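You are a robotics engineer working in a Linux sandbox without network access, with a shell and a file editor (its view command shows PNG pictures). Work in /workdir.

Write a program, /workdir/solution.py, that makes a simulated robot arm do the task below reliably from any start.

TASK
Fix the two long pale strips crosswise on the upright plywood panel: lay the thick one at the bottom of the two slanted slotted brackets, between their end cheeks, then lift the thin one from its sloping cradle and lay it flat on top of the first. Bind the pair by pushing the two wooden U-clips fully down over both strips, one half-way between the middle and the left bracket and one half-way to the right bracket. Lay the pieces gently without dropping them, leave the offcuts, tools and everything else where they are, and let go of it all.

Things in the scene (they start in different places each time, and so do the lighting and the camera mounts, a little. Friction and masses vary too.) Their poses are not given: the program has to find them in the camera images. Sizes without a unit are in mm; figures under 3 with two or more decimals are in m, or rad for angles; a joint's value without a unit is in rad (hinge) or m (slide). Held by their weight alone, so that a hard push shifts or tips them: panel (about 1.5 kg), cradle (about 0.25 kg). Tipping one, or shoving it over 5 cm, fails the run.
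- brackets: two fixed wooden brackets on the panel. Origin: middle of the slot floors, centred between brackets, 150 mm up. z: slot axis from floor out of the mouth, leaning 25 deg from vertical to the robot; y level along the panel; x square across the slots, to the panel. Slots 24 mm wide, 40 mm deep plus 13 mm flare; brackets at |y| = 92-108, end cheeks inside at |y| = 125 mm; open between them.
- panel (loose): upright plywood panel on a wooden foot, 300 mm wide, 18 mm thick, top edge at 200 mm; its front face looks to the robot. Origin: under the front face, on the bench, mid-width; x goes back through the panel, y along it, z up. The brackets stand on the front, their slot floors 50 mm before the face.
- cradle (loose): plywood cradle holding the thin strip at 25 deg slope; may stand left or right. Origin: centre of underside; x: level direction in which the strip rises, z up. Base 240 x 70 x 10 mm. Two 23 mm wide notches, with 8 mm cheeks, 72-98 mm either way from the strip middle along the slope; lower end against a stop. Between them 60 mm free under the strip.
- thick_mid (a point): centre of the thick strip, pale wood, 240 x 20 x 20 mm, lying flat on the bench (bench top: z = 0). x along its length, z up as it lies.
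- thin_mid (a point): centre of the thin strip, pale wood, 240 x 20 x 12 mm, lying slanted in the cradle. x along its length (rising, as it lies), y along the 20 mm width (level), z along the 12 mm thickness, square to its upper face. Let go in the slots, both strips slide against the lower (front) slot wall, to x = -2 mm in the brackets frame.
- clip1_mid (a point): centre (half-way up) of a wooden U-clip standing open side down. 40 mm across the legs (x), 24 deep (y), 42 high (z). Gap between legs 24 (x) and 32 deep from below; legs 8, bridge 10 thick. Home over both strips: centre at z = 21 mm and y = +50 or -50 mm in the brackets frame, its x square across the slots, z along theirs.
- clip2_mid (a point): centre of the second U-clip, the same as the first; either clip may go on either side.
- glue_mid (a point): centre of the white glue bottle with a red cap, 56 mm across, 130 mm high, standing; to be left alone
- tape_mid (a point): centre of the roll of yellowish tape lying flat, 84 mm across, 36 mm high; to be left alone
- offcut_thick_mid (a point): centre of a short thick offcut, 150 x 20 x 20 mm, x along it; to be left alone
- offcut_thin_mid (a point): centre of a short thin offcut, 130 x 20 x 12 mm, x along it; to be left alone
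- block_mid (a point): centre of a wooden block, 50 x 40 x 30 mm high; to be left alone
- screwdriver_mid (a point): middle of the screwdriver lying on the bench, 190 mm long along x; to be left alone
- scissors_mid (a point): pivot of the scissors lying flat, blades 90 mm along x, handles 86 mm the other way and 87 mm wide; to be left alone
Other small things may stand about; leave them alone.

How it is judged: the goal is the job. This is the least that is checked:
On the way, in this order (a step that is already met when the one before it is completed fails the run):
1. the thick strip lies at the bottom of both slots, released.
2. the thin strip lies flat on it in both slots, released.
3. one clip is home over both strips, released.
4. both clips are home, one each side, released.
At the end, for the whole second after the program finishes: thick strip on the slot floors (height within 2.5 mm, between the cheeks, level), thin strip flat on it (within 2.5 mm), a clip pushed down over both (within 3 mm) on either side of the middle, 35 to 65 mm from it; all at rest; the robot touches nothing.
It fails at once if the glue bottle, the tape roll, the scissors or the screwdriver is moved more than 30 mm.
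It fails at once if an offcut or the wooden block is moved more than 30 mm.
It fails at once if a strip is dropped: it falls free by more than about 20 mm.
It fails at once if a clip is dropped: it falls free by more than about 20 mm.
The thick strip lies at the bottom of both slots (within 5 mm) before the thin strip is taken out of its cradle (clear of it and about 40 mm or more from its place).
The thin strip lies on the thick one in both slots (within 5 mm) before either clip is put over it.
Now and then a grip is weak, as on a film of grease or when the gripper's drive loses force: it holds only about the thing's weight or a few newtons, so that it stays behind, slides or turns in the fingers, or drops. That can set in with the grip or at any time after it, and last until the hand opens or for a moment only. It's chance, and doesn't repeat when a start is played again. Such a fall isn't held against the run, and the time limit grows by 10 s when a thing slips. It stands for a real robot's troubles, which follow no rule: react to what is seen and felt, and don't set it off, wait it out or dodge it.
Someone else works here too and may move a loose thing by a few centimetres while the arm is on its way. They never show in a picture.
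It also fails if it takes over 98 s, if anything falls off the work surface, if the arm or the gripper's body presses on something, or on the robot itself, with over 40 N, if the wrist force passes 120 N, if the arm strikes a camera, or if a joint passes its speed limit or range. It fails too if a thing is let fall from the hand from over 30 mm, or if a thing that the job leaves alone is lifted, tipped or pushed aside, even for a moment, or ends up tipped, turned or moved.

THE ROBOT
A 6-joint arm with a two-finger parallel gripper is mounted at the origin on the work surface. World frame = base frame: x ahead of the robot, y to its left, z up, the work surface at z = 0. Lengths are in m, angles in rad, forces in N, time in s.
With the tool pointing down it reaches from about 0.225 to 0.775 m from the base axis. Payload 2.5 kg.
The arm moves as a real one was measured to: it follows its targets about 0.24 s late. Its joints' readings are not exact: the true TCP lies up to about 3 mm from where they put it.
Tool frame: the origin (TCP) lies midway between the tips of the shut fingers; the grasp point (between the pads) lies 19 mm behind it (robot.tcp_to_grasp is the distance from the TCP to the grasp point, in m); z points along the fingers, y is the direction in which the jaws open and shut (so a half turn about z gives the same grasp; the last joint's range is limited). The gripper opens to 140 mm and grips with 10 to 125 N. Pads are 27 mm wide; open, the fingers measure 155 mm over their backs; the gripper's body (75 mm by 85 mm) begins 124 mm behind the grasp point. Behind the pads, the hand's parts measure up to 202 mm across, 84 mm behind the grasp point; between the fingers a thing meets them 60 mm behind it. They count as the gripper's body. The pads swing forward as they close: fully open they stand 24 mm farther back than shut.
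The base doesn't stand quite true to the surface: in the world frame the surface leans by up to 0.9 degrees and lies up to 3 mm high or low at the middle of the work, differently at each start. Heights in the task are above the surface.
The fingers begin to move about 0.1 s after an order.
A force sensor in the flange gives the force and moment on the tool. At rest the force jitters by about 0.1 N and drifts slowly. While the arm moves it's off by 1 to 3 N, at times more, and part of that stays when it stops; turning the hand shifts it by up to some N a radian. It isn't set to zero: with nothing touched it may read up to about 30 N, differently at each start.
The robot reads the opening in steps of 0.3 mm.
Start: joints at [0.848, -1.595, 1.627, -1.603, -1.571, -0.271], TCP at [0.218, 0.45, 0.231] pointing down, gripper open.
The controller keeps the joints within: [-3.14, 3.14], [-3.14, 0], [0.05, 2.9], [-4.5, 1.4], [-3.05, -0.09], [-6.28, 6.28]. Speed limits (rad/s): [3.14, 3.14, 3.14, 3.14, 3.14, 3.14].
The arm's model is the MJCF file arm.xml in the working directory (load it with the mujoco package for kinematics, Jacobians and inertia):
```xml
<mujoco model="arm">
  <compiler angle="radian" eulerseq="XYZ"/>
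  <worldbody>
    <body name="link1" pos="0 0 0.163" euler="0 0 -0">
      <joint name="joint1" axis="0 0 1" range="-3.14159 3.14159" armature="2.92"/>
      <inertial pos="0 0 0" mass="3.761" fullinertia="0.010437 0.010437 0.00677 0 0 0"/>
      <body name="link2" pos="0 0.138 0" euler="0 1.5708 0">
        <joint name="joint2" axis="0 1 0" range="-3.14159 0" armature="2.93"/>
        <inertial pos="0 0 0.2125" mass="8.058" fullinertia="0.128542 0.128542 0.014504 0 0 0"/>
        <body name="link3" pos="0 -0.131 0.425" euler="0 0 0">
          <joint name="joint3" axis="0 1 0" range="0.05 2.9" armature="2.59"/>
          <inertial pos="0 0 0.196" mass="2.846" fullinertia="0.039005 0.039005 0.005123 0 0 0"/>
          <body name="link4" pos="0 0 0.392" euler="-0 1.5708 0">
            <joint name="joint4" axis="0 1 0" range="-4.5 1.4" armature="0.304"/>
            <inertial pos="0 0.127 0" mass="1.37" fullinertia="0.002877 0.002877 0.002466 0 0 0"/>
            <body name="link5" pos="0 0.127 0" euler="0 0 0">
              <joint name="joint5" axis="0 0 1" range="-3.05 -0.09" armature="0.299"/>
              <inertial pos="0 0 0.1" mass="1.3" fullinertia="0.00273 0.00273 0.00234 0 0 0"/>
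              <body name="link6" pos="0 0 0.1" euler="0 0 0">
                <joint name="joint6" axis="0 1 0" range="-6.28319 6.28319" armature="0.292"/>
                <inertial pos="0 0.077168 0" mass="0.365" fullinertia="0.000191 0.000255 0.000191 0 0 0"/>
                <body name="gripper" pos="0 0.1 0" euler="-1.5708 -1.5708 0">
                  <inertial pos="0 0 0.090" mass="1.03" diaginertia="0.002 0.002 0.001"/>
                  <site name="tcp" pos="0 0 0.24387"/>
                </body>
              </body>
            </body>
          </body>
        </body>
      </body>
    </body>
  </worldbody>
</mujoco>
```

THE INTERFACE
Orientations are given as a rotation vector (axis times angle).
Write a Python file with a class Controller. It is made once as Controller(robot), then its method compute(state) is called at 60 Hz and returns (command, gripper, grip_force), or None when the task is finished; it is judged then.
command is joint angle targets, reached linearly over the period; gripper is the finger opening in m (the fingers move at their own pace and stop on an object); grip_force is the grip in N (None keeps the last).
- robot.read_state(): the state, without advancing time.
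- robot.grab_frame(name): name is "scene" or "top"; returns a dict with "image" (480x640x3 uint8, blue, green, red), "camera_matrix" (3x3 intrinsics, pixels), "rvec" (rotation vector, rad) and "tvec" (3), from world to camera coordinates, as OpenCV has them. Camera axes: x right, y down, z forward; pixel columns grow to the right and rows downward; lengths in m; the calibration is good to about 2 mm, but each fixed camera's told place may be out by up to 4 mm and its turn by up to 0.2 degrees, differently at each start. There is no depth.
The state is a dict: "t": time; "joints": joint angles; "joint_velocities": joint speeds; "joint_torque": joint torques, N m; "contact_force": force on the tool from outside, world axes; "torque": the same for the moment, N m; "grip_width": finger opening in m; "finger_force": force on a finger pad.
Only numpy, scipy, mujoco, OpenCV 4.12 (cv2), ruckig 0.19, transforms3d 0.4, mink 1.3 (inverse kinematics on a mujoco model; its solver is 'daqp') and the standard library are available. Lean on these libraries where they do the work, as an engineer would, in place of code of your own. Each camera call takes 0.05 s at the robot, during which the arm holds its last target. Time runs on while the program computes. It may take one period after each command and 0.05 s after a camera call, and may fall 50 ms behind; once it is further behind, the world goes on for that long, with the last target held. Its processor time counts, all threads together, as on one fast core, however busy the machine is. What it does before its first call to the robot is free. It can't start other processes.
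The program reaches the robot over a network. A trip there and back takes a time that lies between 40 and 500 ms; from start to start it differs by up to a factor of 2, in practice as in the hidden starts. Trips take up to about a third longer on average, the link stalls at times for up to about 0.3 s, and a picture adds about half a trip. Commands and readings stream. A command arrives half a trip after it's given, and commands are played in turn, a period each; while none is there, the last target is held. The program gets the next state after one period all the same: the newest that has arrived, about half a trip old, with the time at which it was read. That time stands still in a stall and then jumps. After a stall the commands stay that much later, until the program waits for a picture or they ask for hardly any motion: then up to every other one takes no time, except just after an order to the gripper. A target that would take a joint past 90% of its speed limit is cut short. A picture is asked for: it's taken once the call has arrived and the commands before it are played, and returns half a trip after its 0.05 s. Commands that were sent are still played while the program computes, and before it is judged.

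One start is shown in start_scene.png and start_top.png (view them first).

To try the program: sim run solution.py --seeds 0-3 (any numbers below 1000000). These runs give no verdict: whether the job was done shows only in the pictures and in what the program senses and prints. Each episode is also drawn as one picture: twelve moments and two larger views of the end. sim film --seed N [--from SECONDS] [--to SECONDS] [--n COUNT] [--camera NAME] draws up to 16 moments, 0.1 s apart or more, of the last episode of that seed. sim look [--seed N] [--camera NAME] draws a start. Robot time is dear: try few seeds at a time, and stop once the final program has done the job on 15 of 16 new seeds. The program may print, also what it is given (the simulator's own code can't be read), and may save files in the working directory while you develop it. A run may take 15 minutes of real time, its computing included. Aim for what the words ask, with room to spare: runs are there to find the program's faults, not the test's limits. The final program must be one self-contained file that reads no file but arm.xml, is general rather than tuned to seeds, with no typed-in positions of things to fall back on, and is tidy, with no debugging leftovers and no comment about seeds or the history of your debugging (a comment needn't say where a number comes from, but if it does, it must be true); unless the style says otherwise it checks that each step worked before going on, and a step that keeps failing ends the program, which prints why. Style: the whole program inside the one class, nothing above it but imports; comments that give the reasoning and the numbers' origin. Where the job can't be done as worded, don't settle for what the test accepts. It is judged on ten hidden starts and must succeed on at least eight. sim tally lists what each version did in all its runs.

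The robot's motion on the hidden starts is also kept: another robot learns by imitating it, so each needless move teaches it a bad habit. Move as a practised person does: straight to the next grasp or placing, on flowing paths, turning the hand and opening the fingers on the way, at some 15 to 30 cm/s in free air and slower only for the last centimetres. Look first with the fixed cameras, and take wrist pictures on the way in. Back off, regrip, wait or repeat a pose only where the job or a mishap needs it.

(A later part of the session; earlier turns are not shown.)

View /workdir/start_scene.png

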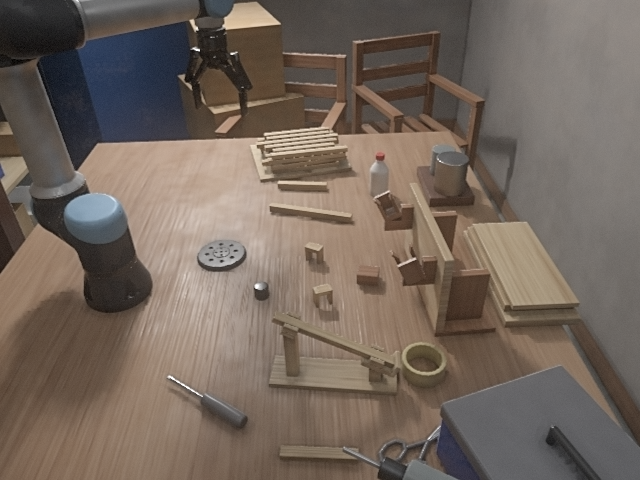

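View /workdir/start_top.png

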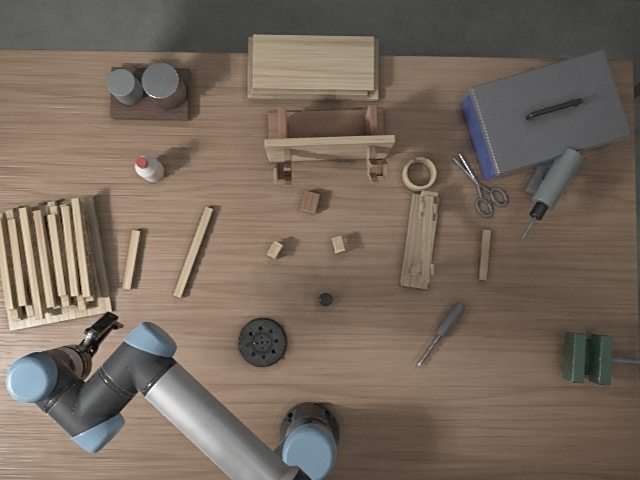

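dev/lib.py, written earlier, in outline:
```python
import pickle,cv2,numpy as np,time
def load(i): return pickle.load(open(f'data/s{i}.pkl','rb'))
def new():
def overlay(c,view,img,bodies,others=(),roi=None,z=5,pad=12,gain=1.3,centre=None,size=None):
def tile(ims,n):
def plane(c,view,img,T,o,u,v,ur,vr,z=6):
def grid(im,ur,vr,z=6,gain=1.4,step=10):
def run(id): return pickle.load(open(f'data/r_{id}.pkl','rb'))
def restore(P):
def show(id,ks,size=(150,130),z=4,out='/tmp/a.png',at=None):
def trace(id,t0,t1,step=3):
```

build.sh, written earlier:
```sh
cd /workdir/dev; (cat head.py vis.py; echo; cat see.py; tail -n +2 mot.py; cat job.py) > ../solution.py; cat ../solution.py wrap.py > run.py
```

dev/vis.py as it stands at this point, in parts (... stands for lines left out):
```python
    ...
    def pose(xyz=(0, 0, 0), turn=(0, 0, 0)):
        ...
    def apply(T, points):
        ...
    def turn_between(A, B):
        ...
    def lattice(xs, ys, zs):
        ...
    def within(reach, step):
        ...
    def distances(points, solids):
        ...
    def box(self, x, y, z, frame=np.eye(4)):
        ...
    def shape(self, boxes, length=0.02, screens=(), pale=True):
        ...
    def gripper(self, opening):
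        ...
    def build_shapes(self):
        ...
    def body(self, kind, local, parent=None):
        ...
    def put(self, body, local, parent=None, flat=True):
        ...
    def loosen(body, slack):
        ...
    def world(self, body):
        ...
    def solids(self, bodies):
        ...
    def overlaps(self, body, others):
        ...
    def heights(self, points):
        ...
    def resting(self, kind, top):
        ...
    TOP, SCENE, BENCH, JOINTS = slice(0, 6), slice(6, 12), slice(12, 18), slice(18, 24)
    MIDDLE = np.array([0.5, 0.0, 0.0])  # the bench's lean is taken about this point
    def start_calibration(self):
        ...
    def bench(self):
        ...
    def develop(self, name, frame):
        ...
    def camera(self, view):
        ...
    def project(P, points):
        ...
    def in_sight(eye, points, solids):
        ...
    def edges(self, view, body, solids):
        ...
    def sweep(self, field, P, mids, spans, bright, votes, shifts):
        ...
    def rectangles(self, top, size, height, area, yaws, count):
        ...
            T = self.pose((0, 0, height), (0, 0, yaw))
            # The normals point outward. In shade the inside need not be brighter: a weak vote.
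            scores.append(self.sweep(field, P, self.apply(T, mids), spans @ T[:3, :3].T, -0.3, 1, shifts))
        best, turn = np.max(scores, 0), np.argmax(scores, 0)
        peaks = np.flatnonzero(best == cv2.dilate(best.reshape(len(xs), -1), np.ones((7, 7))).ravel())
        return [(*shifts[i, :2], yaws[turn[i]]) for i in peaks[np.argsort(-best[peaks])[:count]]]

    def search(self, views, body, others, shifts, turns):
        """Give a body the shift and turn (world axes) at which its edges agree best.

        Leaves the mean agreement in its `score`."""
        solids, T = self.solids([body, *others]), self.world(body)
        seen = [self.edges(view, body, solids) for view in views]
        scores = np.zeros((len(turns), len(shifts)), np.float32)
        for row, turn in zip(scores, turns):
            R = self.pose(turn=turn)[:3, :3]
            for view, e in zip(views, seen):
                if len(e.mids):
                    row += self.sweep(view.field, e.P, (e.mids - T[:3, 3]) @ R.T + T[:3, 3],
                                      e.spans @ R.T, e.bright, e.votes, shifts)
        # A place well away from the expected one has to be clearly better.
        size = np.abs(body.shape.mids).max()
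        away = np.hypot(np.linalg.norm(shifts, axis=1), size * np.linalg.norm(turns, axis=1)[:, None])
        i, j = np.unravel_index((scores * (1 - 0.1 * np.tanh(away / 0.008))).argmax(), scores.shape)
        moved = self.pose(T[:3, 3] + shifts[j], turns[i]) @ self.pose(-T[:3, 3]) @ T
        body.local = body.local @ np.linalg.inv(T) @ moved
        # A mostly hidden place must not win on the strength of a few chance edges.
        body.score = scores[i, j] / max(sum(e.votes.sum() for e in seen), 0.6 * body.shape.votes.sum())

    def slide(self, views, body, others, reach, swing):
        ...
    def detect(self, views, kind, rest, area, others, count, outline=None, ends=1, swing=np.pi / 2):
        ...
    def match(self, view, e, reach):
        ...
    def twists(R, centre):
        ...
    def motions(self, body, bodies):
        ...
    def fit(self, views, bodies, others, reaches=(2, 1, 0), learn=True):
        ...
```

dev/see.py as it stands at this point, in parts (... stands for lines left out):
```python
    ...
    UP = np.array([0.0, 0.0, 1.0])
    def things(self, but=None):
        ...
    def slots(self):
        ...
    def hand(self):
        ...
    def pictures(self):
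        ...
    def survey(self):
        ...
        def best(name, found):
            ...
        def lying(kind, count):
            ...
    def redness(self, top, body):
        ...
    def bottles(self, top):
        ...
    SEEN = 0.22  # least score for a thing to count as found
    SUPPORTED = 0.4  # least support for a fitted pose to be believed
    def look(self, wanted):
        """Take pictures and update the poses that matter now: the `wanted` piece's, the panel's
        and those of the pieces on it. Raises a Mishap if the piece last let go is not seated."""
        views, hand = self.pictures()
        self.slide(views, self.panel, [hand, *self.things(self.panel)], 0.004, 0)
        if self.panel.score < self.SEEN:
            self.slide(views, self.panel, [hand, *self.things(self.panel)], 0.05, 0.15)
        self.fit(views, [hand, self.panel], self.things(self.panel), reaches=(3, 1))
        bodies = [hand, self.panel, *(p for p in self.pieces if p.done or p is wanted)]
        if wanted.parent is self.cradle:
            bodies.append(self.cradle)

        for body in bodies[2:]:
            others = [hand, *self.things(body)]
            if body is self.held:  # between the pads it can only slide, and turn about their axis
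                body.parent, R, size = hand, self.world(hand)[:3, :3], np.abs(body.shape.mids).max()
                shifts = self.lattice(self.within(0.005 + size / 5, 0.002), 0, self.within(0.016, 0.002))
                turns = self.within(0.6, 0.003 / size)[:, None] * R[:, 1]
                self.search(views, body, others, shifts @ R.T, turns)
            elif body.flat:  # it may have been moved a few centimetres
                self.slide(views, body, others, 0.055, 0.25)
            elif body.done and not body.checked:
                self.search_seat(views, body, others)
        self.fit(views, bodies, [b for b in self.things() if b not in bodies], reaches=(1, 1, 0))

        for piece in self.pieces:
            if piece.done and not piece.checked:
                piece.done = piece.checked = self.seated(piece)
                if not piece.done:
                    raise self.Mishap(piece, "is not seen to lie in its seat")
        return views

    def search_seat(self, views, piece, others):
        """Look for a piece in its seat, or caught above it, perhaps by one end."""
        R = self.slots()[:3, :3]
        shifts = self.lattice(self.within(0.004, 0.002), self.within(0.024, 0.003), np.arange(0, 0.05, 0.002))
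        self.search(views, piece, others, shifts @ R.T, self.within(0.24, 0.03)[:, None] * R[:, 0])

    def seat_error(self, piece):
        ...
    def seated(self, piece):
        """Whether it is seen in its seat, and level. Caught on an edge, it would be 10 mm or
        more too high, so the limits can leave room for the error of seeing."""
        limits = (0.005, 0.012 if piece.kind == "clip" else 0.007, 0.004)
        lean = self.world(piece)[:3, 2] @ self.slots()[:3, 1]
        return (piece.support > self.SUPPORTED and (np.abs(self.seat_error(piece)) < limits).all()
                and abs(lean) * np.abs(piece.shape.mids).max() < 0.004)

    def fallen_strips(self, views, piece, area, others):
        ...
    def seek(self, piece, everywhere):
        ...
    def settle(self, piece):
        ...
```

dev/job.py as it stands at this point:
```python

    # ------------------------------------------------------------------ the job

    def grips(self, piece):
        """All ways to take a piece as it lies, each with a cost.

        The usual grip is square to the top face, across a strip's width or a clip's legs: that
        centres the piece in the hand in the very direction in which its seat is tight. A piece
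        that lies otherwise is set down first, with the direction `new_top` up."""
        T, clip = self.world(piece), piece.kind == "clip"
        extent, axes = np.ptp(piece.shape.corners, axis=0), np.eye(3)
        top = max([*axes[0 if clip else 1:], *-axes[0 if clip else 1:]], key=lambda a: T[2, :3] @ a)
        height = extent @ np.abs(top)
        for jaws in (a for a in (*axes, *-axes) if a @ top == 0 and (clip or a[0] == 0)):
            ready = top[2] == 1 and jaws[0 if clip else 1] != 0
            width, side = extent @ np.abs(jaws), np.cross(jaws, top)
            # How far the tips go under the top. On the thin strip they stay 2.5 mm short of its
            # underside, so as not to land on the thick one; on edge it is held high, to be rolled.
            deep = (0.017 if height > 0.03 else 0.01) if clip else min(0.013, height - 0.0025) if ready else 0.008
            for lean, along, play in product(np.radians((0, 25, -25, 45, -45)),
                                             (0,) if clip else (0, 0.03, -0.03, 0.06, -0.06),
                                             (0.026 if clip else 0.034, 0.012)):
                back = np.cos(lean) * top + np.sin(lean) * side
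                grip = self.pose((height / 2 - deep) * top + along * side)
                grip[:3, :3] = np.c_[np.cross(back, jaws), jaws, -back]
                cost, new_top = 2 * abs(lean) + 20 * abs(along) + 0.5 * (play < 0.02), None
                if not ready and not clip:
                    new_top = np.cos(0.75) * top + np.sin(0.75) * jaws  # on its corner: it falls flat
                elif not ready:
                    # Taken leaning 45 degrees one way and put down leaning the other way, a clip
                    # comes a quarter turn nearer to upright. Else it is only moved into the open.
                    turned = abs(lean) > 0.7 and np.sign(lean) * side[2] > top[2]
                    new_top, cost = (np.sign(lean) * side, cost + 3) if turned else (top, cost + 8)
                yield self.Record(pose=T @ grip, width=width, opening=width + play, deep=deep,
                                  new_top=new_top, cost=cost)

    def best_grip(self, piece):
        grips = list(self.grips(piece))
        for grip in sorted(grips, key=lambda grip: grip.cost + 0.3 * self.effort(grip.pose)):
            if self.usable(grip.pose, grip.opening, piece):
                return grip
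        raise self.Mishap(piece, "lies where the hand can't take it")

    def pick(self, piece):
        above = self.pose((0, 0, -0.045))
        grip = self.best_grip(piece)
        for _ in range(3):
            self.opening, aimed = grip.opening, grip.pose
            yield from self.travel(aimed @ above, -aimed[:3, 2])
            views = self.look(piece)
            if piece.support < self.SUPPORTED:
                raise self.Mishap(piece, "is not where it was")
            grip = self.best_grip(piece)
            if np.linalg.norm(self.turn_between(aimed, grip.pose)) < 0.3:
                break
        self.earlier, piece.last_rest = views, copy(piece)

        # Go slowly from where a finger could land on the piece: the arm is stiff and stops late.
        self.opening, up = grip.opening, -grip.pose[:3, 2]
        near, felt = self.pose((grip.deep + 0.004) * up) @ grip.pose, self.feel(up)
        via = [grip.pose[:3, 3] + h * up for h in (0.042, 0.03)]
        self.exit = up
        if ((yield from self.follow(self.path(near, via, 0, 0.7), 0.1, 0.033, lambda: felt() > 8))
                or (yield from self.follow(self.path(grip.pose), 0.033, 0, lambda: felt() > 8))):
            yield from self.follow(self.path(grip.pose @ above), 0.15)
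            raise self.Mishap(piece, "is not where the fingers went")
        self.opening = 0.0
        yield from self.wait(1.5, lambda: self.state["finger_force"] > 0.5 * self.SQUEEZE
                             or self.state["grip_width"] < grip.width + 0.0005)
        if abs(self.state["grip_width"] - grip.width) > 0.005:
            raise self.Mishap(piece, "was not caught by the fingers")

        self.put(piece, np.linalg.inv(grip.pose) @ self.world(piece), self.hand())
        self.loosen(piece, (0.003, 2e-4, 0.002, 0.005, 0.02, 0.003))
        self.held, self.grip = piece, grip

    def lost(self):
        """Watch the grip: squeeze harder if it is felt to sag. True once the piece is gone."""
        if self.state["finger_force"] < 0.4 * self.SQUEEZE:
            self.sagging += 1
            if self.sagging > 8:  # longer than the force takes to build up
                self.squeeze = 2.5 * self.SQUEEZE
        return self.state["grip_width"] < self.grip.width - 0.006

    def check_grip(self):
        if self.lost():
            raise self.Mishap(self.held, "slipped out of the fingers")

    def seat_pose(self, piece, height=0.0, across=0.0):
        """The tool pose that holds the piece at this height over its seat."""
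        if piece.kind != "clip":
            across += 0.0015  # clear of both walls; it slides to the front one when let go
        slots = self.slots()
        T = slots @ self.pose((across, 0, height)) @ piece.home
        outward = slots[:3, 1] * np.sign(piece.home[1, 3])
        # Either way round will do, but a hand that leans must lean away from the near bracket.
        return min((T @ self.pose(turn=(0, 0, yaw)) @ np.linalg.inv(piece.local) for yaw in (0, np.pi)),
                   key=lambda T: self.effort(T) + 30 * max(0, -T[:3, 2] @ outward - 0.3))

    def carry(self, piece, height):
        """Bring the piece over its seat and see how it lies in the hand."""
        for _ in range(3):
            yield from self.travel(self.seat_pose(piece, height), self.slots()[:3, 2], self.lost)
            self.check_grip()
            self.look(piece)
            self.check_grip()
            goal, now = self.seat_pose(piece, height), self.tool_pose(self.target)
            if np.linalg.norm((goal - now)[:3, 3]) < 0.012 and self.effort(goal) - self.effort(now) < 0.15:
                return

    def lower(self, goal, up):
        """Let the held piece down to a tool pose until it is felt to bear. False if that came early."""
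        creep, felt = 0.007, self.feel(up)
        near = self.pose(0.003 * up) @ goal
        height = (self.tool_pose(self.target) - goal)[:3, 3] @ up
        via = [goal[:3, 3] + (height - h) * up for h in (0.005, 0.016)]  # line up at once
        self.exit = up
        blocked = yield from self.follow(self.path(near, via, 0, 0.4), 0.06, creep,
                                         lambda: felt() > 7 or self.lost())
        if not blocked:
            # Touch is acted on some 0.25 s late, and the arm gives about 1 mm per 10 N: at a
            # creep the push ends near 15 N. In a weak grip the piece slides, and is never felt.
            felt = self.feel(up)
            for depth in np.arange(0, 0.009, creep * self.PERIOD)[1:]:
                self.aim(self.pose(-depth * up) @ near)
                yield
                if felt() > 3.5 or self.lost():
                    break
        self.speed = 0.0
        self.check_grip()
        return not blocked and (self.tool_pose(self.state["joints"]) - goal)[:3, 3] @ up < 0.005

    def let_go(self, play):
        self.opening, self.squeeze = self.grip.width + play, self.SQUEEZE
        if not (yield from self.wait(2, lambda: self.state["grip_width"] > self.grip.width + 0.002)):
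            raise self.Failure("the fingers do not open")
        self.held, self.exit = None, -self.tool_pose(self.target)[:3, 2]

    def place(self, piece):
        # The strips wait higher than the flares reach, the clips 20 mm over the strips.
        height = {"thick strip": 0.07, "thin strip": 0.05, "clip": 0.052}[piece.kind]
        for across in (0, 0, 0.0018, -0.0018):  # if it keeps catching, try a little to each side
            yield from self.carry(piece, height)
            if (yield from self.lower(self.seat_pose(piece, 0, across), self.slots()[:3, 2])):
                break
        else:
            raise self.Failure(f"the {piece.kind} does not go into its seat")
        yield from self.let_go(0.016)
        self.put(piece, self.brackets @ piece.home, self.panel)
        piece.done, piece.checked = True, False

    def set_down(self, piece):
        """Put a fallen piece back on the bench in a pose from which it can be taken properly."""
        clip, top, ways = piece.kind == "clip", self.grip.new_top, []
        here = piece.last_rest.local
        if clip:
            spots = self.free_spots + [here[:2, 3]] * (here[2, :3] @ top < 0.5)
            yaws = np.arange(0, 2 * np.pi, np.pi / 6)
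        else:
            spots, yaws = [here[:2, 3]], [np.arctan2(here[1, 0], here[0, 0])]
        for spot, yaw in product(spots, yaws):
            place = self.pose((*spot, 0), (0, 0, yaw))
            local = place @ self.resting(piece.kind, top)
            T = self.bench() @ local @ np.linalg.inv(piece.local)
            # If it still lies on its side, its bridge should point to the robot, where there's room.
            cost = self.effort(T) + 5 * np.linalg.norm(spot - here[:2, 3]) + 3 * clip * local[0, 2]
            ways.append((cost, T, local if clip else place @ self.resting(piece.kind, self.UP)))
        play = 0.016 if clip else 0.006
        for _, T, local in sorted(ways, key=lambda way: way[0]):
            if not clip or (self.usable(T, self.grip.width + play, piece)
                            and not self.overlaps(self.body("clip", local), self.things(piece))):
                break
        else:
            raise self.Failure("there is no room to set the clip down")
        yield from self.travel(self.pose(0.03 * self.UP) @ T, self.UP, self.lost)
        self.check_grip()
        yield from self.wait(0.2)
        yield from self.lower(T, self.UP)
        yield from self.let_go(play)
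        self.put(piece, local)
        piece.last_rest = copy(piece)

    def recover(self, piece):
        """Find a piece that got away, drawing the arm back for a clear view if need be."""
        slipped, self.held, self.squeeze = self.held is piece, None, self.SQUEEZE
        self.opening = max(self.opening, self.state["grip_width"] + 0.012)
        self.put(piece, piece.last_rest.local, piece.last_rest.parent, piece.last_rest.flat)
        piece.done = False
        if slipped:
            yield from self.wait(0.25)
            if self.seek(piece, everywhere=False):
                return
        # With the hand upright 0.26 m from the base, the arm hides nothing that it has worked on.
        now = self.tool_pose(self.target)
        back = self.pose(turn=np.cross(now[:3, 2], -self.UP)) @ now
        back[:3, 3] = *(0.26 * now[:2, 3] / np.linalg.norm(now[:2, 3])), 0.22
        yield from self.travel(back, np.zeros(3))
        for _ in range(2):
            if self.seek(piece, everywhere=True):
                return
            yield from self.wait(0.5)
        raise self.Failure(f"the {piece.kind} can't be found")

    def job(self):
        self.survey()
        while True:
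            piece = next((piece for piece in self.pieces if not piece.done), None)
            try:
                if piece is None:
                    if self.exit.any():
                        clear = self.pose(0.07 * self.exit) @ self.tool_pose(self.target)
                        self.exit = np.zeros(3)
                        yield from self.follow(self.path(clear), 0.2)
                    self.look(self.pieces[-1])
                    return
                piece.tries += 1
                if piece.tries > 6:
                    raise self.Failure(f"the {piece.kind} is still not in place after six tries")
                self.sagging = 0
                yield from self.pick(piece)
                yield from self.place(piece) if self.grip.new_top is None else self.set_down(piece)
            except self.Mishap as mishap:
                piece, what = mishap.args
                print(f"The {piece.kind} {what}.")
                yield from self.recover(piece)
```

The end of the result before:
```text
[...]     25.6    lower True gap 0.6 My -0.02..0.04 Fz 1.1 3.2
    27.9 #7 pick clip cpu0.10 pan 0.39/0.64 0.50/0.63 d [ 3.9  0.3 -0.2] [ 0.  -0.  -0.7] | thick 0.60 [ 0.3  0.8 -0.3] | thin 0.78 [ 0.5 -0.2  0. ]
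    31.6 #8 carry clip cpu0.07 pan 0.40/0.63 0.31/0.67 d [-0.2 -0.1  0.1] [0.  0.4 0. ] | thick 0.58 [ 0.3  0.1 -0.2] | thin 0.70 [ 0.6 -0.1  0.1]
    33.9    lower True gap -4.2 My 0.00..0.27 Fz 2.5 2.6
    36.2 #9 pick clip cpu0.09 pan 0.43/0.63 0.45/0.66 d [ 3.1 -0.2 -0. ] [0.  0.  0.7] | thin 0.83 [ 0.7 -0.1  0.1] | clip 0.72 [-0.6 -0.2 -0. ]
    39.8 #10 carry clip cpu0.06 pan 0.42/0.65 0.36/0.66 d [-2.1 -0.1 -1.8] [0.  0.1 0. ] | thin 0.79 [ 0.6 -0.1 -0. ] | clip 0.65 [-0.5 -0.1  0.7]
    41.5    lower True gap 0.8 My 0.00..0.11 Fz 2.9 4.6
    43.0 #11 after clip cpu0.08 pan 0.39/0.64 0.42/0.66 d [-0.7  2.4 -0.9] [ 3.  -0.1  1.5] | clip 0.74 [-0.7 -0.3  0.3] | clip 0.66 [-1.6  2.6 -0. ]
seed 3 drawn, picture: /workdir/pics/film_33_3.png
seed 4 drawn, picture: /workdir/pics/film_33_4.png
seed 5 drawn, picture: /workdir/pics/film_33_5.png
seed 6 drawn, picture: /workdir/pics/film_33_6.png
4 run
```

```bash
cd /workdir/dev; python -c "
from lib import *
ims=[]
for id,ks in(('097504',[6,8,9,12]),('254671',[6,8]),('289888',[6,8]),('204807',[8,10])):
  for k in ks:
    P=run(id)['pics'][k];c,B,V=restore(P);h=c.hand();p=c.world(h)[:3,3]
    ims+=[overlay(c,V[1],P['frames']['scene']['image'],[*B,h],z=7,gain=1.15,centre=p,size=(56,70))]
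    uv=c.project(c.camera(V[1])[0],p);ims+=[overlay(c,V[1],P['frames']['scene']['image'],[B[-1]],z=7,gain=1.15,centre=p,size=(56,70))]
cv2.imwrite('/tmp/a.png',np.vstack([tile(ims[i:i+10:2]+ims[i+1:i+10:2],5) for i in(0,10)]))
"
```

View /tmp/a.png

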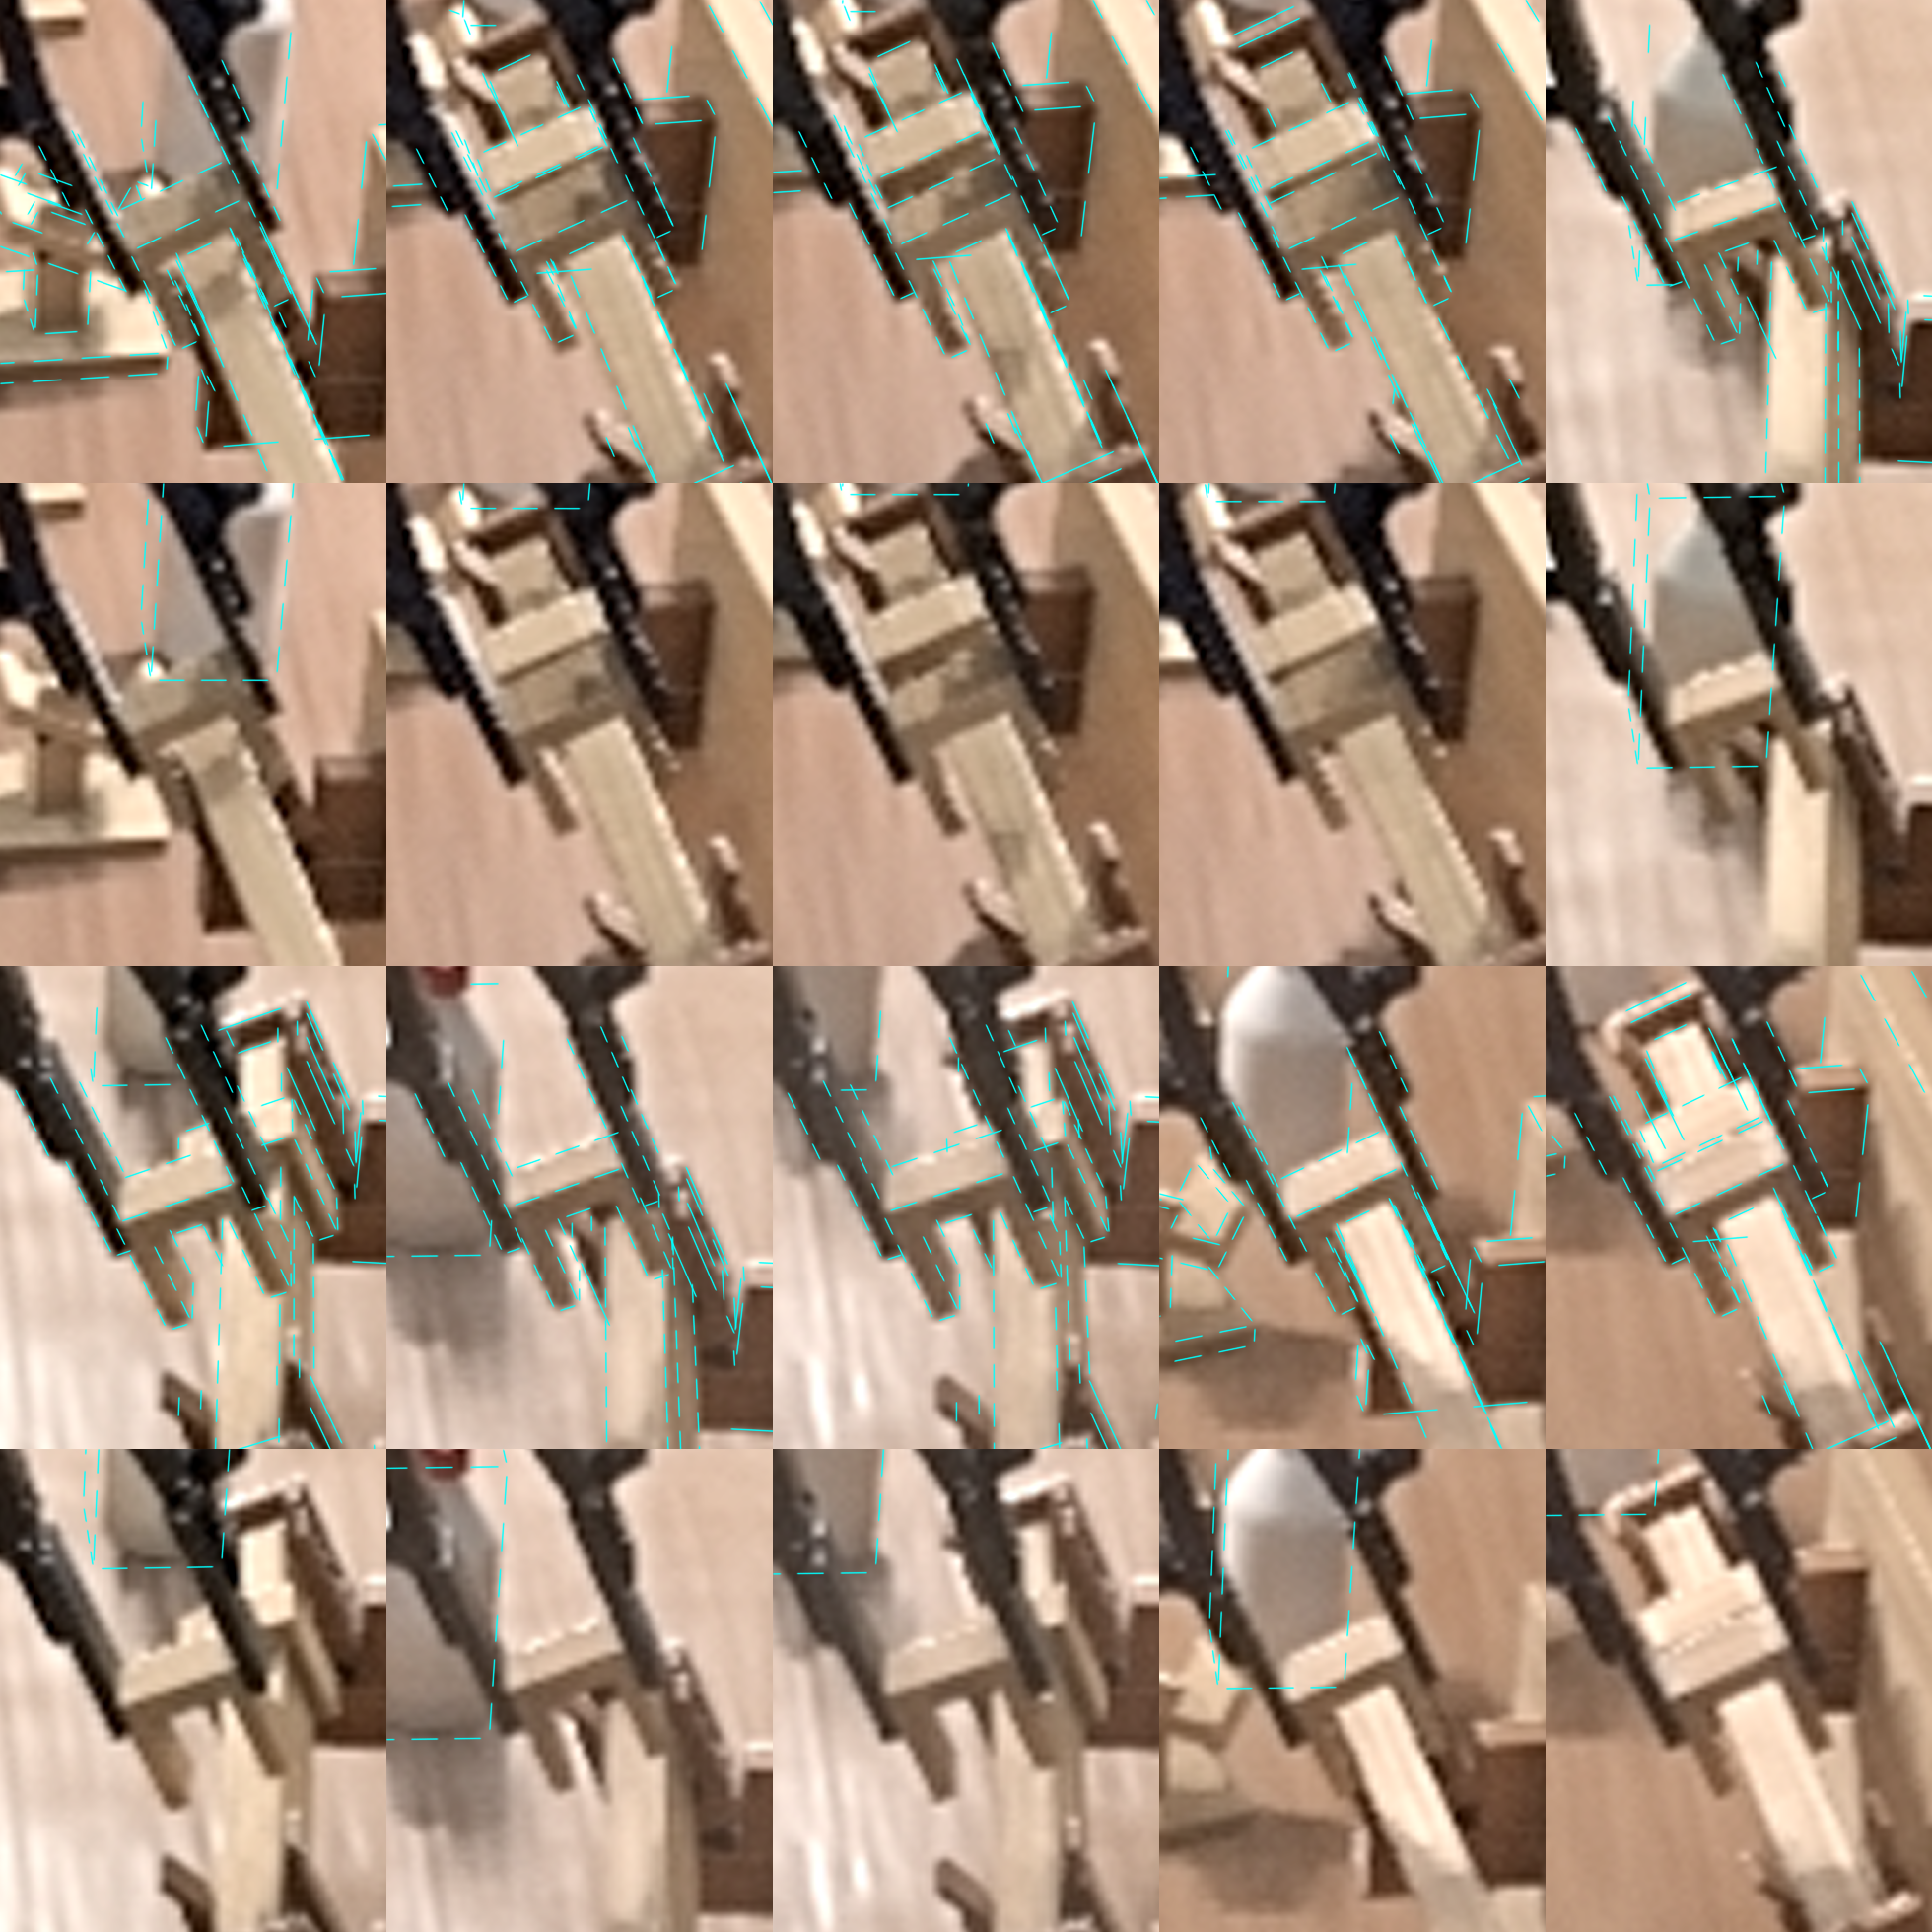

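```bash
cd /workdir/dev; python - <<'E'
s=open('vis.py').read()
s=s.replace("def search(self, views, body, others, shifts, turns):","def search(self, views, body, others, shifts, turns, margin=0.1):")
s=s.replace("has to be clearly better.","has to be better by the margin.").replace("(1 - 0.1 * np.tanh(away / 0.008))","(1 - margin * np.tanh(away / 0.006))")
open('vis.py','w').write(s)
s=open('see.py').read()
a=s.index("            if body is self.held:  # between");b=s.index("            elif body.flat:")
s=s[:a]+'''            if body is self.held:
                body.parent = hand
                self.search_hand(views, body, others)
'''+s[b:]
s=s.replace('''    def search_seat(self''','''    def search_hand(self, views, piece, others):
        """Look for the held piece. Between the pads it can only slide, and turn about their axis."""
        R, slides = self.world(piece.parent)[:3, :3], self.within(0.016, 0.002)
        if piece.kind == "clip":
            # The hand hides it from above, and from the side a slide along the strips looks like
            # one downward. But it hangs under the pads, so down is the way it goes.
            shifts, turns = slides[:, None] * R[:, 2], np.zeros((1, 3))
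        else:
            shifts = self.lattice(self.within(0.03, 0.002), 0, slides) @ R.T
            turns = self.within(0.6, 0.025)[:, None] * R[:, 1]
        self.search(views, piece, others, shifts, turns, margin=0.3)

    def search_seat(self''')
open('see.py','w').write(s)
s=open('job.py').read()
s=s.replace("self.loosen(piece, (0.003, 2e-4, 0.002, 0.005, 0.02, 0.003))",'self.loosen(piece, (0.001 if piece.kind == "clip" else 0.003, 2e-4, 0.0012, 0.005, 0.02, 0.003))')
s=s.replace("creep, felt = 0.007,","creep, felt = 0.008,").replace("near = self.pose(0.003 * up) @ goal","near = self.pose(0.0035 * up) @ goal").replace("np.arange(0, 0.009, creep","np.arange(0, 0.012, creep")
s=s.replace('''        self.exit = up
        blocked = yield from self.follow(self.path(near, via, 0, 0.4), 0.06, creep,
                                         lambda: felt() > 7 or self.lost())
        if not blocked:
''','''        self.exit, bore = up, []

        def bearing(force):
            if felt() > force:
                bore.append((self.tool_pose(self.state["joints"]) - goal)[:3, 3] @ up)
            return bore or self.lost()

        if not (yield from self.follow(self.path(near, via, 0, 0.4), 0.06, creep, lambda: bearing(7))):
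''').replace("if felt() > 3.5 or self.lost():","if bearing(3.5):")
s=s.replace('''        return not blocked and (self.tool_pose(self.state["joints"]) - goal)[:3, 3] @ up < 0.005''','''        return not bore or bore[0] < 0.009  # the edges that it can catch on are 20 mm or more up''')
open('job.py','w').write(s)
s=open('vis.py').read()
open('vis.py','w').write(s)
s=open('see.py').read()
s=s.replace("Caught on an edge, it would be 10 mm or\n        more too high","Caught on an edge, it would be far\n        too high")
open('see.py','w').write(s)
E
sh build.sh; cd ..; sim run dev/run.py --seeds 5,7,8,9,10,11 2>&1 | cut -c 1-190
```

```text
seed 5: ran (38.5 s, 2.32 s of it while the program computed)
  peaks (forces smoothed over 0.04 s; joint_speed as a share of its limit): {'wrist_N': 17.96, 'joint_speed': 0.57}
  printed:
    log 710012
    0.3 survey panel 0.70 cradle 0.65 thick 0.73 thin 0.71 clip 0.69 clip 0.67 block 0.00 bottle 0.00
    5.5 #1 pick thick cpu0.09 pan 0.48/0.70 0.63/0.67 d [ 2.4  0.2 -0.2] [ 0.   0.  -0.1]
    9.5 #2 carry thick cpu0.08 pan 0.41/0.70 0.51/0.71 d [-2.5  0.  -0.6] [ 0.  -0.5 -0.1]
    11.3    lower True gap 1.7 My 0.00..0.09 Fz 0.7 -0.8
    14.3 #3 pick thin cpu0.25 pan 0.41/0.71 0.00/0.68 d [ 2.9 -1.1  1.6] [-0.1 -0.  -0. ] | thick 0.75 [0.7 0.8 0.6]
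    18.8 #4 carry thin cpu0.08 pan 0.41/0.71 0.50/0.64 d [-0.7 -0.1  0.6] [ 0.  -0.2 -0.1] | thick 0.66 [1.4 0.9 0.9]
    20.4    lower True gap 0.8 My -0.04..0.04 Fz 0.8 5.3
    22.6 #5 pick clip cpu0.08 pan 0.40/0.71 0.49/0.63 d [ 3.3 -0.4 -0.2] [ 0.  -0.  -2.7] | thick 0.75 [1. 1. 1.] | thin 0.69 [0.5 0.2 0.6]
    26.1 #6 carry clip cpu0.07 pan 0.41/0.71 0.25/0.63 d [ 0.5 -0.   1. ] [0.  0.1 0. ] | thick 0.76 [1.  1.2 1.1] | thin 0.68 [0.9 0.5 1.1]
    28.0    lower True gap -1.1 My 0.00..0.08 Fz 1.4 0.8
    30.1 #7 pick clip cpu0.10 pan 0.41/0.70 0.48/0.63 d [ 1.8 -0.8  0.2] [ 0.  -0.   0.2] | thin 0.70 [1.  0.5 1.3] | clip 0.77 [-1.3  0.1 -0.1]
    33.7 #8 carry clip cpu0.06 pan 0.45/0.70 0.22/0.59 d [-0.4  0.  -0.8] [-0.  -0.1  0. ] | thin 0.68 [1.1 0.5 1.3] | clip 0.78 [-2.1  0.1 -0.2]
    35.5    lower True gap 0.1 My 0.00..0.09 Fz 1.7 4.6
    37.0 #9 after clip cpu0.08 pan 0.44/0.70 0.43/0.68 d [-0.4 -1.3 -0.7] [1.7 0.1 0.8] | clip 0.75 [-1.4  0.2  0.1] | clip 0.68 [-2.2 -0.9  0.4]
seed 7: ran (37.18 s, 2.34 s of it while the program computed)
  peaks (forces smoothed over 0.04 s; joint_speed as a share of its limit): {'wrist_N': 14.79, 'joint_speed': 0.36}
  printed:
    log 708843
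    0.3 survey panel 0.65 cradle 0.61 thick 0.71 thin 0.62 clip 0.69 clip 0.64 block 0.00 bottle 0.00
    4.0 #1 pick thick cpu0.09 pan 0.46/0.66 0.66/0.69 d [2.7 2.3 1.8] [ 0.   0.  -0.4]
    8.1 #2 carry thick cpu0.08 pan 0.41/0.67 0.63/0.72 d [-0.3  0.1 -4.1] [ 0.  -1.9  0.1]
    9.8    lower True gap 3.4 My 0.00..0.10 Fz 2.3 5.4
    12.8 #3 pick thin cpu0.17 pan 0.44/0.67 0.00/0.66 d [3.8 0.5 0.1] [-0.1 -0.  -0.1] | thick 0.78 [ 0.1 -0.4 -0. ]
    17.1 #4 carry thin cpu0.08 pan 0.38/0.67 0.57/0.72 d [ 1.4  0.1 -1.1] [ 0.  -0.3 -0. ] | thick 0.60 [-0.1 -0.6 -0. ]
    18.7    lower True gap 0.8 My -0.00..0.04 Fz 2.0 4.8
    20.9 #5 pick clip cpu0.09 pan 0.40/0.67 0.37/0.64 d [3.3 1.1 0.1] [ 0.  -0.  -1.2] | thick 0.53 [ 0.1 -0.3 -0. ] | thin 0.78 [ 0.2  0.3 -0.1]
    24.5 #6 carry clip cpu0.06 pan 0.42/0.67 0.24/0.56 d [ 0.2  0.  -1.5] [-0.  -0.3  0. ] | thick 0.55 [ 0.  -0.   0.1] | thin 0.74 [ 0.3  0.5 -0. ]
    26.2    lower True gap 0.4 My 0.00..0.14 Fz 1.0 6.7
    28.8 #7 pick clip cpu0.09 pan 0.41/0.67 0.32/0.56 d [ 2.9  1.  -0. ] [0.  0.  0.8] | thin 0.78 [ 0.3  0.3 -0. ] | clip 0.72 [-1.8  0.   0. ]
    32.5 #8 carry clip cpu0.07 pan 0.42/0.66 0.30/0.65 d [-0.   0.1 -0.7] [-0.  -0.5  0. ] | thin 0.72 [0.2 0.3 0.1] | clip 0.73 [-1.7 -0.1  0.2]
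    34.3    lower True gap -0.2 My 0.00..0.11 Fz 1.0 4.3
    35.7 #9 after clip cpu0.07 pan 0.40/0.67 0.37/0.58 d [-0.4 -3.4  1.4] [1.6 0.  0.7] | clip 0.68 [-1.7  0.2  0.3] | clip 0.58 [-0.4 -3.1  1.8]
seed 8: ran (42.31 s, 3.11 s of it while the program computed)
  peaks (forces smoothed over 0.04 s; joint_speed as a share of its limit): {'wrist_N': 22.62, 'joint_speed': 0.53}; upsets: ['thick_strip was moved 16 mm at 4.7 s']
  printed:
    log 740927
    0.3 survey panel 0.67 cradle 0.61 thick 0.74 thin 0.67 clip 0.71 clip 0.71 block 0.00 bottle 0.00
    5.7 #1 pick thick cpu0.09 pan 0.43/0.68 0.68/0.72 d [ 7.8 13.6 -0.1] [-0.   0.  -0.1]
    9.9 #2 carry thick cpu0.07 pan 0.35/0.70 0.61/0.73 d [ 1.3  0.1 -1. ] [ 0.  -0.5  0. ]
    12.0    lower True gap 2.0 My 0.00..0.07 Fz 1.9 1.5
    15.2 #3 pick thin cpu0.20 pan 0.38/0.68 0.00/0.68 d [-1.5  0.   1.6] [ 0.1 -0.1  0. ] | thick 0.75 [ 0.3  1.4 -0. ]
    19.5 #4 carry thin cpu0.08 pan 0.36/0.69 0.58/0.75 d [ 0.6  0.2 -0.6] [ 0.  -0.3  0.1] | thick 0.66 [-0.2  0.9  0. ]
    21.0    lower True gap 1.9 My -0.02..0.02 Fz 1.3 2.8
    23.1 #5 pick clip cpu0.09 pan 0.37/0.69 0.46/0.63 d [-1.4  1.1 -0.1] [ 0.  -0.  -0.4] | thick 0.68 [-0.7  0.1  0. ] | thin 0.75 [ 0.  -0.2  0.1]
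    26.8 #6 carry clip cpu0.06 pan 0.41/0.69 0.21/0.61 d [-0.1 -0.  -0.1] [ 0.  -0.4 -0. ] | thick 0.65 [-0.7  0.2 -0.2] | thin 0.71 [ 0.1 -0.5  0.1]
    28.5    lower True gap 0.3 My 0.00..0.07 Fz 1.7 2.4
    30.8 #7 pick clip cpu0.09 pan 0.39/0.70 0.46/0.64 d [-1.7  0.6 -0. ] [0.  0.  0.3] | thin 0.78 [ 0.2 -0.2  0.2] | clip 0.74 [-1.3 -0.1  0.4]
    34.5 #8 carry clip cpu0.07 pan 0.38/0.68 0.27/0.67 d [-0.2 -0.  -0.4] [-0.  -0.1  0. ] | thin 0.77 [ 0.3 -0.2  0.2] | clip 0.71 [-1.3 -0.   0.3]
    36.2    lower True gap 0.0 My 0.00..0.09 Fz 1.7 1.6
    37.5 #9 after clip cpu0.10 pan 0.36/0.69 0.45/0.60 d [-18.8  22.9  42.2] [-3.   0.  -1.4] | clip 0.73 [-1.3 -0.3  0.4] | clip 0.60 [ 2.2 24.  45.8]
    The clip is not seen to lie in its seat.
    37.5 RECOVER from after clip
    39.7 #10 seek clip True True cpu0.68 0.76 [632.4  -5.7 166.3] up [0.4 0.1 0.9] flat False done True
    40.9 #11 recover cpu0.08 pan 0.43/0.70 0.45/0.78 d [-0.7 -0.3  0.2] [-0.1  0.1 -0.1] | clip 0.78 [-1.5 -0.5  0.7] | clip 0.78 [-1.6 -1.   0.6]
seed 9: ran (42.61 s, 2.55 s of it while the program computed)
  peaks (forces smoothed over 0.04 s; joint_speed as a share of its limit): {'wrist_N': 12.45, 'joint_speed': 0.64}; upsets: ['thick_strip was moved 22 mm at 4.4 s']
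  printed:
    log 705859
    0.2 survey panel 0.70 cradle 0.65 thick 0.79 thin 0.66 clip 0.77 clip 0.75 block 0.00 bottle 0.00
    5.3 #1 pick thick cpu0.09 pan 0.44/0.70 0.66/0.76 d [-19.7 -11.7  -0.6] [-0.  -0.  -0.1]
    9.5 #2 carry thick cpu0.08 pan 0.39/0.71 0.39/0.59 d [ 0.5  0.  -0.5] [-0.   0.1  0.1]
    11.7    lower True gap -1.2 My 0.00..0.08 Fz 2.0 3.7
    14.5 #3 pick thin cpu0.23 pan 0.41/0.71 0.00/0.69 d [ 0.6 -1.9  0.7] [-0.2  0.   0.1] | thick 0.72 [ 0.7 -0.   0.1]
    18.7 #4 carry thin cpu0.07 pan 0.39/0.72 0.48/0.60 d [ 0.7 -0.   3.2] [ 0.  -0.3 -0.1] | thick 0.67 [1.  0.2 0.2]
    20.5    lower True gap -1.5 My -0.00..0.04 Fz 1.2 7.1
    22.7 #5 pick clip cpu0.09 pan 0.40/0.71 0.53/0.74 d [-0.3 -1.4  0.1] [ 0.   0.  -0.2] | thick 0.72 [0.1 0.2 0.6] | thin 0.73 [ 1.  -0.4  0. ]
    24.7 SAG carry clip
    The clip slipped out of the fingers.
    25.1 RECOVER from carry clip
    25.7 #6 seek clip False True cpu0.09 0.73 [470.   66.5  20.1] up [-0. -0.  1.] flat True done False
    26.9 #7 pick clip cpu0.07 pan 0.43/0.71 0.51/0.72 d [-0.1  0.   0. ] [0.  0.  0.2] | thick 0.74 [-0.4  0.1  0.7] | thin 0.74 [ 1.1 -0.5  0.2]
    30.4 #8 carry clip cpu0.07 pan 0.42/0.72 0.18/0.63 d [ 0.1 -0.1  0.3] [ 0. -0.  0.] | thick 0.71 [-0.5 -0.1  0.9] | thin 0.70 [ 1.1 -0.6  0.5]
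    32.2    lower True gap -1.0 My 0.00..0.09 Fz 1.5 4.1
    34.3 #9 pick clip cpu0.10 pan 0.41/0.71 0.41/0.65 d [-0.  -1.7 -0.2] [ 0.   0.  -0.4] | thin 0.71 [ 1.1 -0.5  0.8] | clip 0.73 [-1.2  0.  -0.2]
    38.0 #10 carry clip cpu0.07 pan 0.43/0.71 0.26/0.62 d [ 0.2 -0.   0.4] [-0.  -0.3 -0. ] | thin 0.66 [ 1.2 -0.5  0.9] | clip 0.69 [-1.7 -0.  -0.2]
    39.8    lower True gap -1.2 My 0.00..0.22 Fz 1.5 2.4
    41.1 #11 after clip cpu0.08 pan 0.41/0.72 0.32/0.70 d [-0.3 -0.4 -1. ] [ 3.1 -0.   1.4] | clip 0.74 [-1.3 -0.1 -0.2] | clip 0.70 [-1.5 -0.3 -0.3]
seed 10: ran (38.28 s, 2.28 s of it while the program computed)
  peaks (forces smoothed over 0.04 s; joint_speed as a share of its limit): {'wrist_N': 36.25, 'joint_speed': 0.38}
  printed:
    log 970504
    0.4 survey panel 0.66 cradle 0.58 thick 0.70 thin 0.65 clip 0.74 clip 0.79 block 0.00 bottle 0.00
    4.0 #1 pick thick cpu0.10 pan 0.47/0.66 0.67/0.66 d [-2.   1.5  0.8] [ 0.  0. -0.]
    8.7 #2 carry thick cpu0.08 pan 0.42/0.67 0.60/0.69 d [-0.6  0.1 -4.4] [-0.  -1.8  0.1]
    10.4    lower True gap 4.0 My 0.00..0.11 Fz 0.7 3.2
    13.2 #3 pick thin cpu0.18 pan 0.45/0.68 0.00/0.72 d [-0.9 -1.   0.2] [-0.  0.  0.] | thick 0.79 [ 0.2 -0.4 -0.1]
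    17.5 #4 carry thin cpu0.08 pan 0.39/0.69 0.58/0.73 d [ 0.6  0.1 -1.1] [ 0.  -0.4 -0. ] | thick 0.63 [ 0.3 -0.8 -0.2]
    19.3    lower True gap 0.2 My -0.01..0.05 Fz 1.4 2.0
    21.6 #5 pick clip cpu0.10 pan 0.42/0.68 0.33/0.65 d [-1.  -1.1 -0.1] [ 0.  -0.  -0.2] | thick 0.59 [-0.2 -0.8 -0.1] | thin 0.76 [ 0.2  0.2 -0.1]
    25.2 #6 carry clip cpu0.07 pan 0.45/0.68 0.23/0.61 d [-0.4 -0.  -0.5] [ 0.  -0.3 -0. ] | thick 0.66 [-0.3 -0.9 -0. ] | thin 0.72 [ 0.3  0.1 -0. ]
    27.2    lower True gap -0.5 My 0.00..0.12 Fz 2.0 4.5
    29.8 #7 pick clip cpu0.09 pan 0.43/0.67 0.48/0.77 d [-0.8 -0.8 -0.1] [ 0.   0.  -0.3] | thin 0.74 [ 0.3 -0.1  0. ] | clip 0.78 [-1.9  0.  -0.1]
    33.6 #8 carry clip cpu0.07 pan 0.42/0.67 0.27/0.63 d [-0.1  0.   3.8] [ 0.  -0.6 -0. ] | thin 0.68 [0.3 0.  0.1] | clip 0.81 [-1.9 -0.  -0.4]
    35.3    lower True gap -0.5 My 0.00..0.20 Fz 1.3 1.3
    36.8 #9 after clip cpu0.09 pan 0.41/0.67 0.32/0.57 d [-0.9 -3.2 -0.9] [-1.5  0.  -0.7] | clip 0.75 [-1.9 -0.1 -0.4] | clip 0.57 [-1.8 -3.  -0.1]
seed 11: ran (41.16 s, 2.48 s of it while the program computed)
  peaks (forces smoothed over 0.04 s; joint_speed as a share of its limit): {'wrist_N': 14.3, 'joint_speed': 0.58}
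  printed:
    log 731035
    0.3 survey panel 0.69 cradle 0.61 thick 0.72 thin 0.73 clip 0.78 clip 0.68 block 0.00 bottle 0.00
    4.0 #1 pick thick cpu0.10 pan 0.42/0.70 0.64/0.68 d [5.4 1.2 0.2] [ 0.   0.  -0.2]
    8.1 #2 carry thick cpu0.08 pan 0.40/0.71 0.38/0.60 d [ 0.5 -0.1 -0.7] [-0.   0.4 -0.1]
    10.2    lower True gap 0.2 My 0.00..0.07 Fz 0.9 2.6
    12.9 #3 pick thin cpu0.18 pan 0.41/0.67 0.00/0.75 d [ 5.9  1.6 -1.7] [ 0. -0.  0.] | thick 0.83 [ 0.2  0.2 -0.1]
    17.1 #4 carry thin cpu0.08 pan 0.41/0.70 0.45/0.70 d [-1.1 -0.1 -0.7] [-0.   0.5 -0. ] | thick 0.76 [ 0.1  0.1 -0.1]
    18.8    lower True gap 0.5 My -0.02..0.01 Fz 2.3 0.9
    21.0 #5 pick clip cpu0.10 pan 0.40/0.71 0.62/0.83 d [ 6.6  1.6 -0.3] [ 0.   0.  -2.1] | thick 0.53 [ 0.6  0.1 -0.3] | thin 0.70 [ 0.3 -0.4 -0.1]
    23.1 SAG carry clip
    The clip slipped out of the fingers.
    23.6 RECOVER from carry clip
    24.2 #6 seek clip False True cpu0.08 0.79 [469.5  94.7  17.6] up [ 0. -0.  1.] flat True done False
    25.6 #7 pick clip cpu0.07 pan 0.42/0.71 0.60/0.80 d [-0.2  0.  -0. ] [ 0.   0.  -0.1] | thick 0.53 [ 0.8  0.1 -0.4] | thin 0.70 [ 0.3 -0.4 -0.1]
    29.1 #8 carry clip cpu0.06 pan 0.41/0.71 0.28/0.69 d [-0.3 -0.   0.3] [-0.   0.6  0. ] | thick 0.54 [ 0.8  0.1 -0.5] | thin 0.65 [ 0.4 -0.4 -0.1]
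    30.8    lower True gap 0.2 My 0.00..0.12 Fz 2.4 6.5
    33.1 #9 pick clip cpu0.10 pan 0.42/0.70 0.41/0.63 d [6.2 1.  0. ] [ 0.  -0.  -0.1] | thin 0.71 [ 0.3 -0.3 -0.1] | clip 0.78 [-1.7  0.6 -0.4]
    36.0 SAG carry clip
    36.6 #10 carry clip cpu0.08 pan 0.41/0.70 0.34/0.68 d [-0.3 -0.1  5.9] [ 0.   0.7 -0. ] | thin 0.66 [ 0.3 -0.4 -0.3] | clip 0.81 [-2.1  0.7 -0.6]
    38.2    lower True gap 0.8 My 0.00..0.12 Fz 1.9 7.9
    39.7 #11 after clip cpu0.08 pan 0.39/0.71 0.40/0.59 d [-1.3 -0.1  0.5] [3.1 0.3 1.5] | clip 0.80 [-1.9  0.8 -0.9] | clip 0.59 [-1.9 -0.2  1.6]
seed 5 drawn, picture: /workdir/pics/film_39_5.png
seed 7 drawn, picture: /workdir/pics/film_39_7.png
seed 8 drawn, picture: /workdir/pics/film_39_8.png
seed 9 drawn, picture: /workdir/pics/film_39_9.png
seed 10 drawn, picture: /workdir/pics/film_39_10.png
seed 11 drawn, picture: /workdir/pics/film_39_11.png
6 run
```

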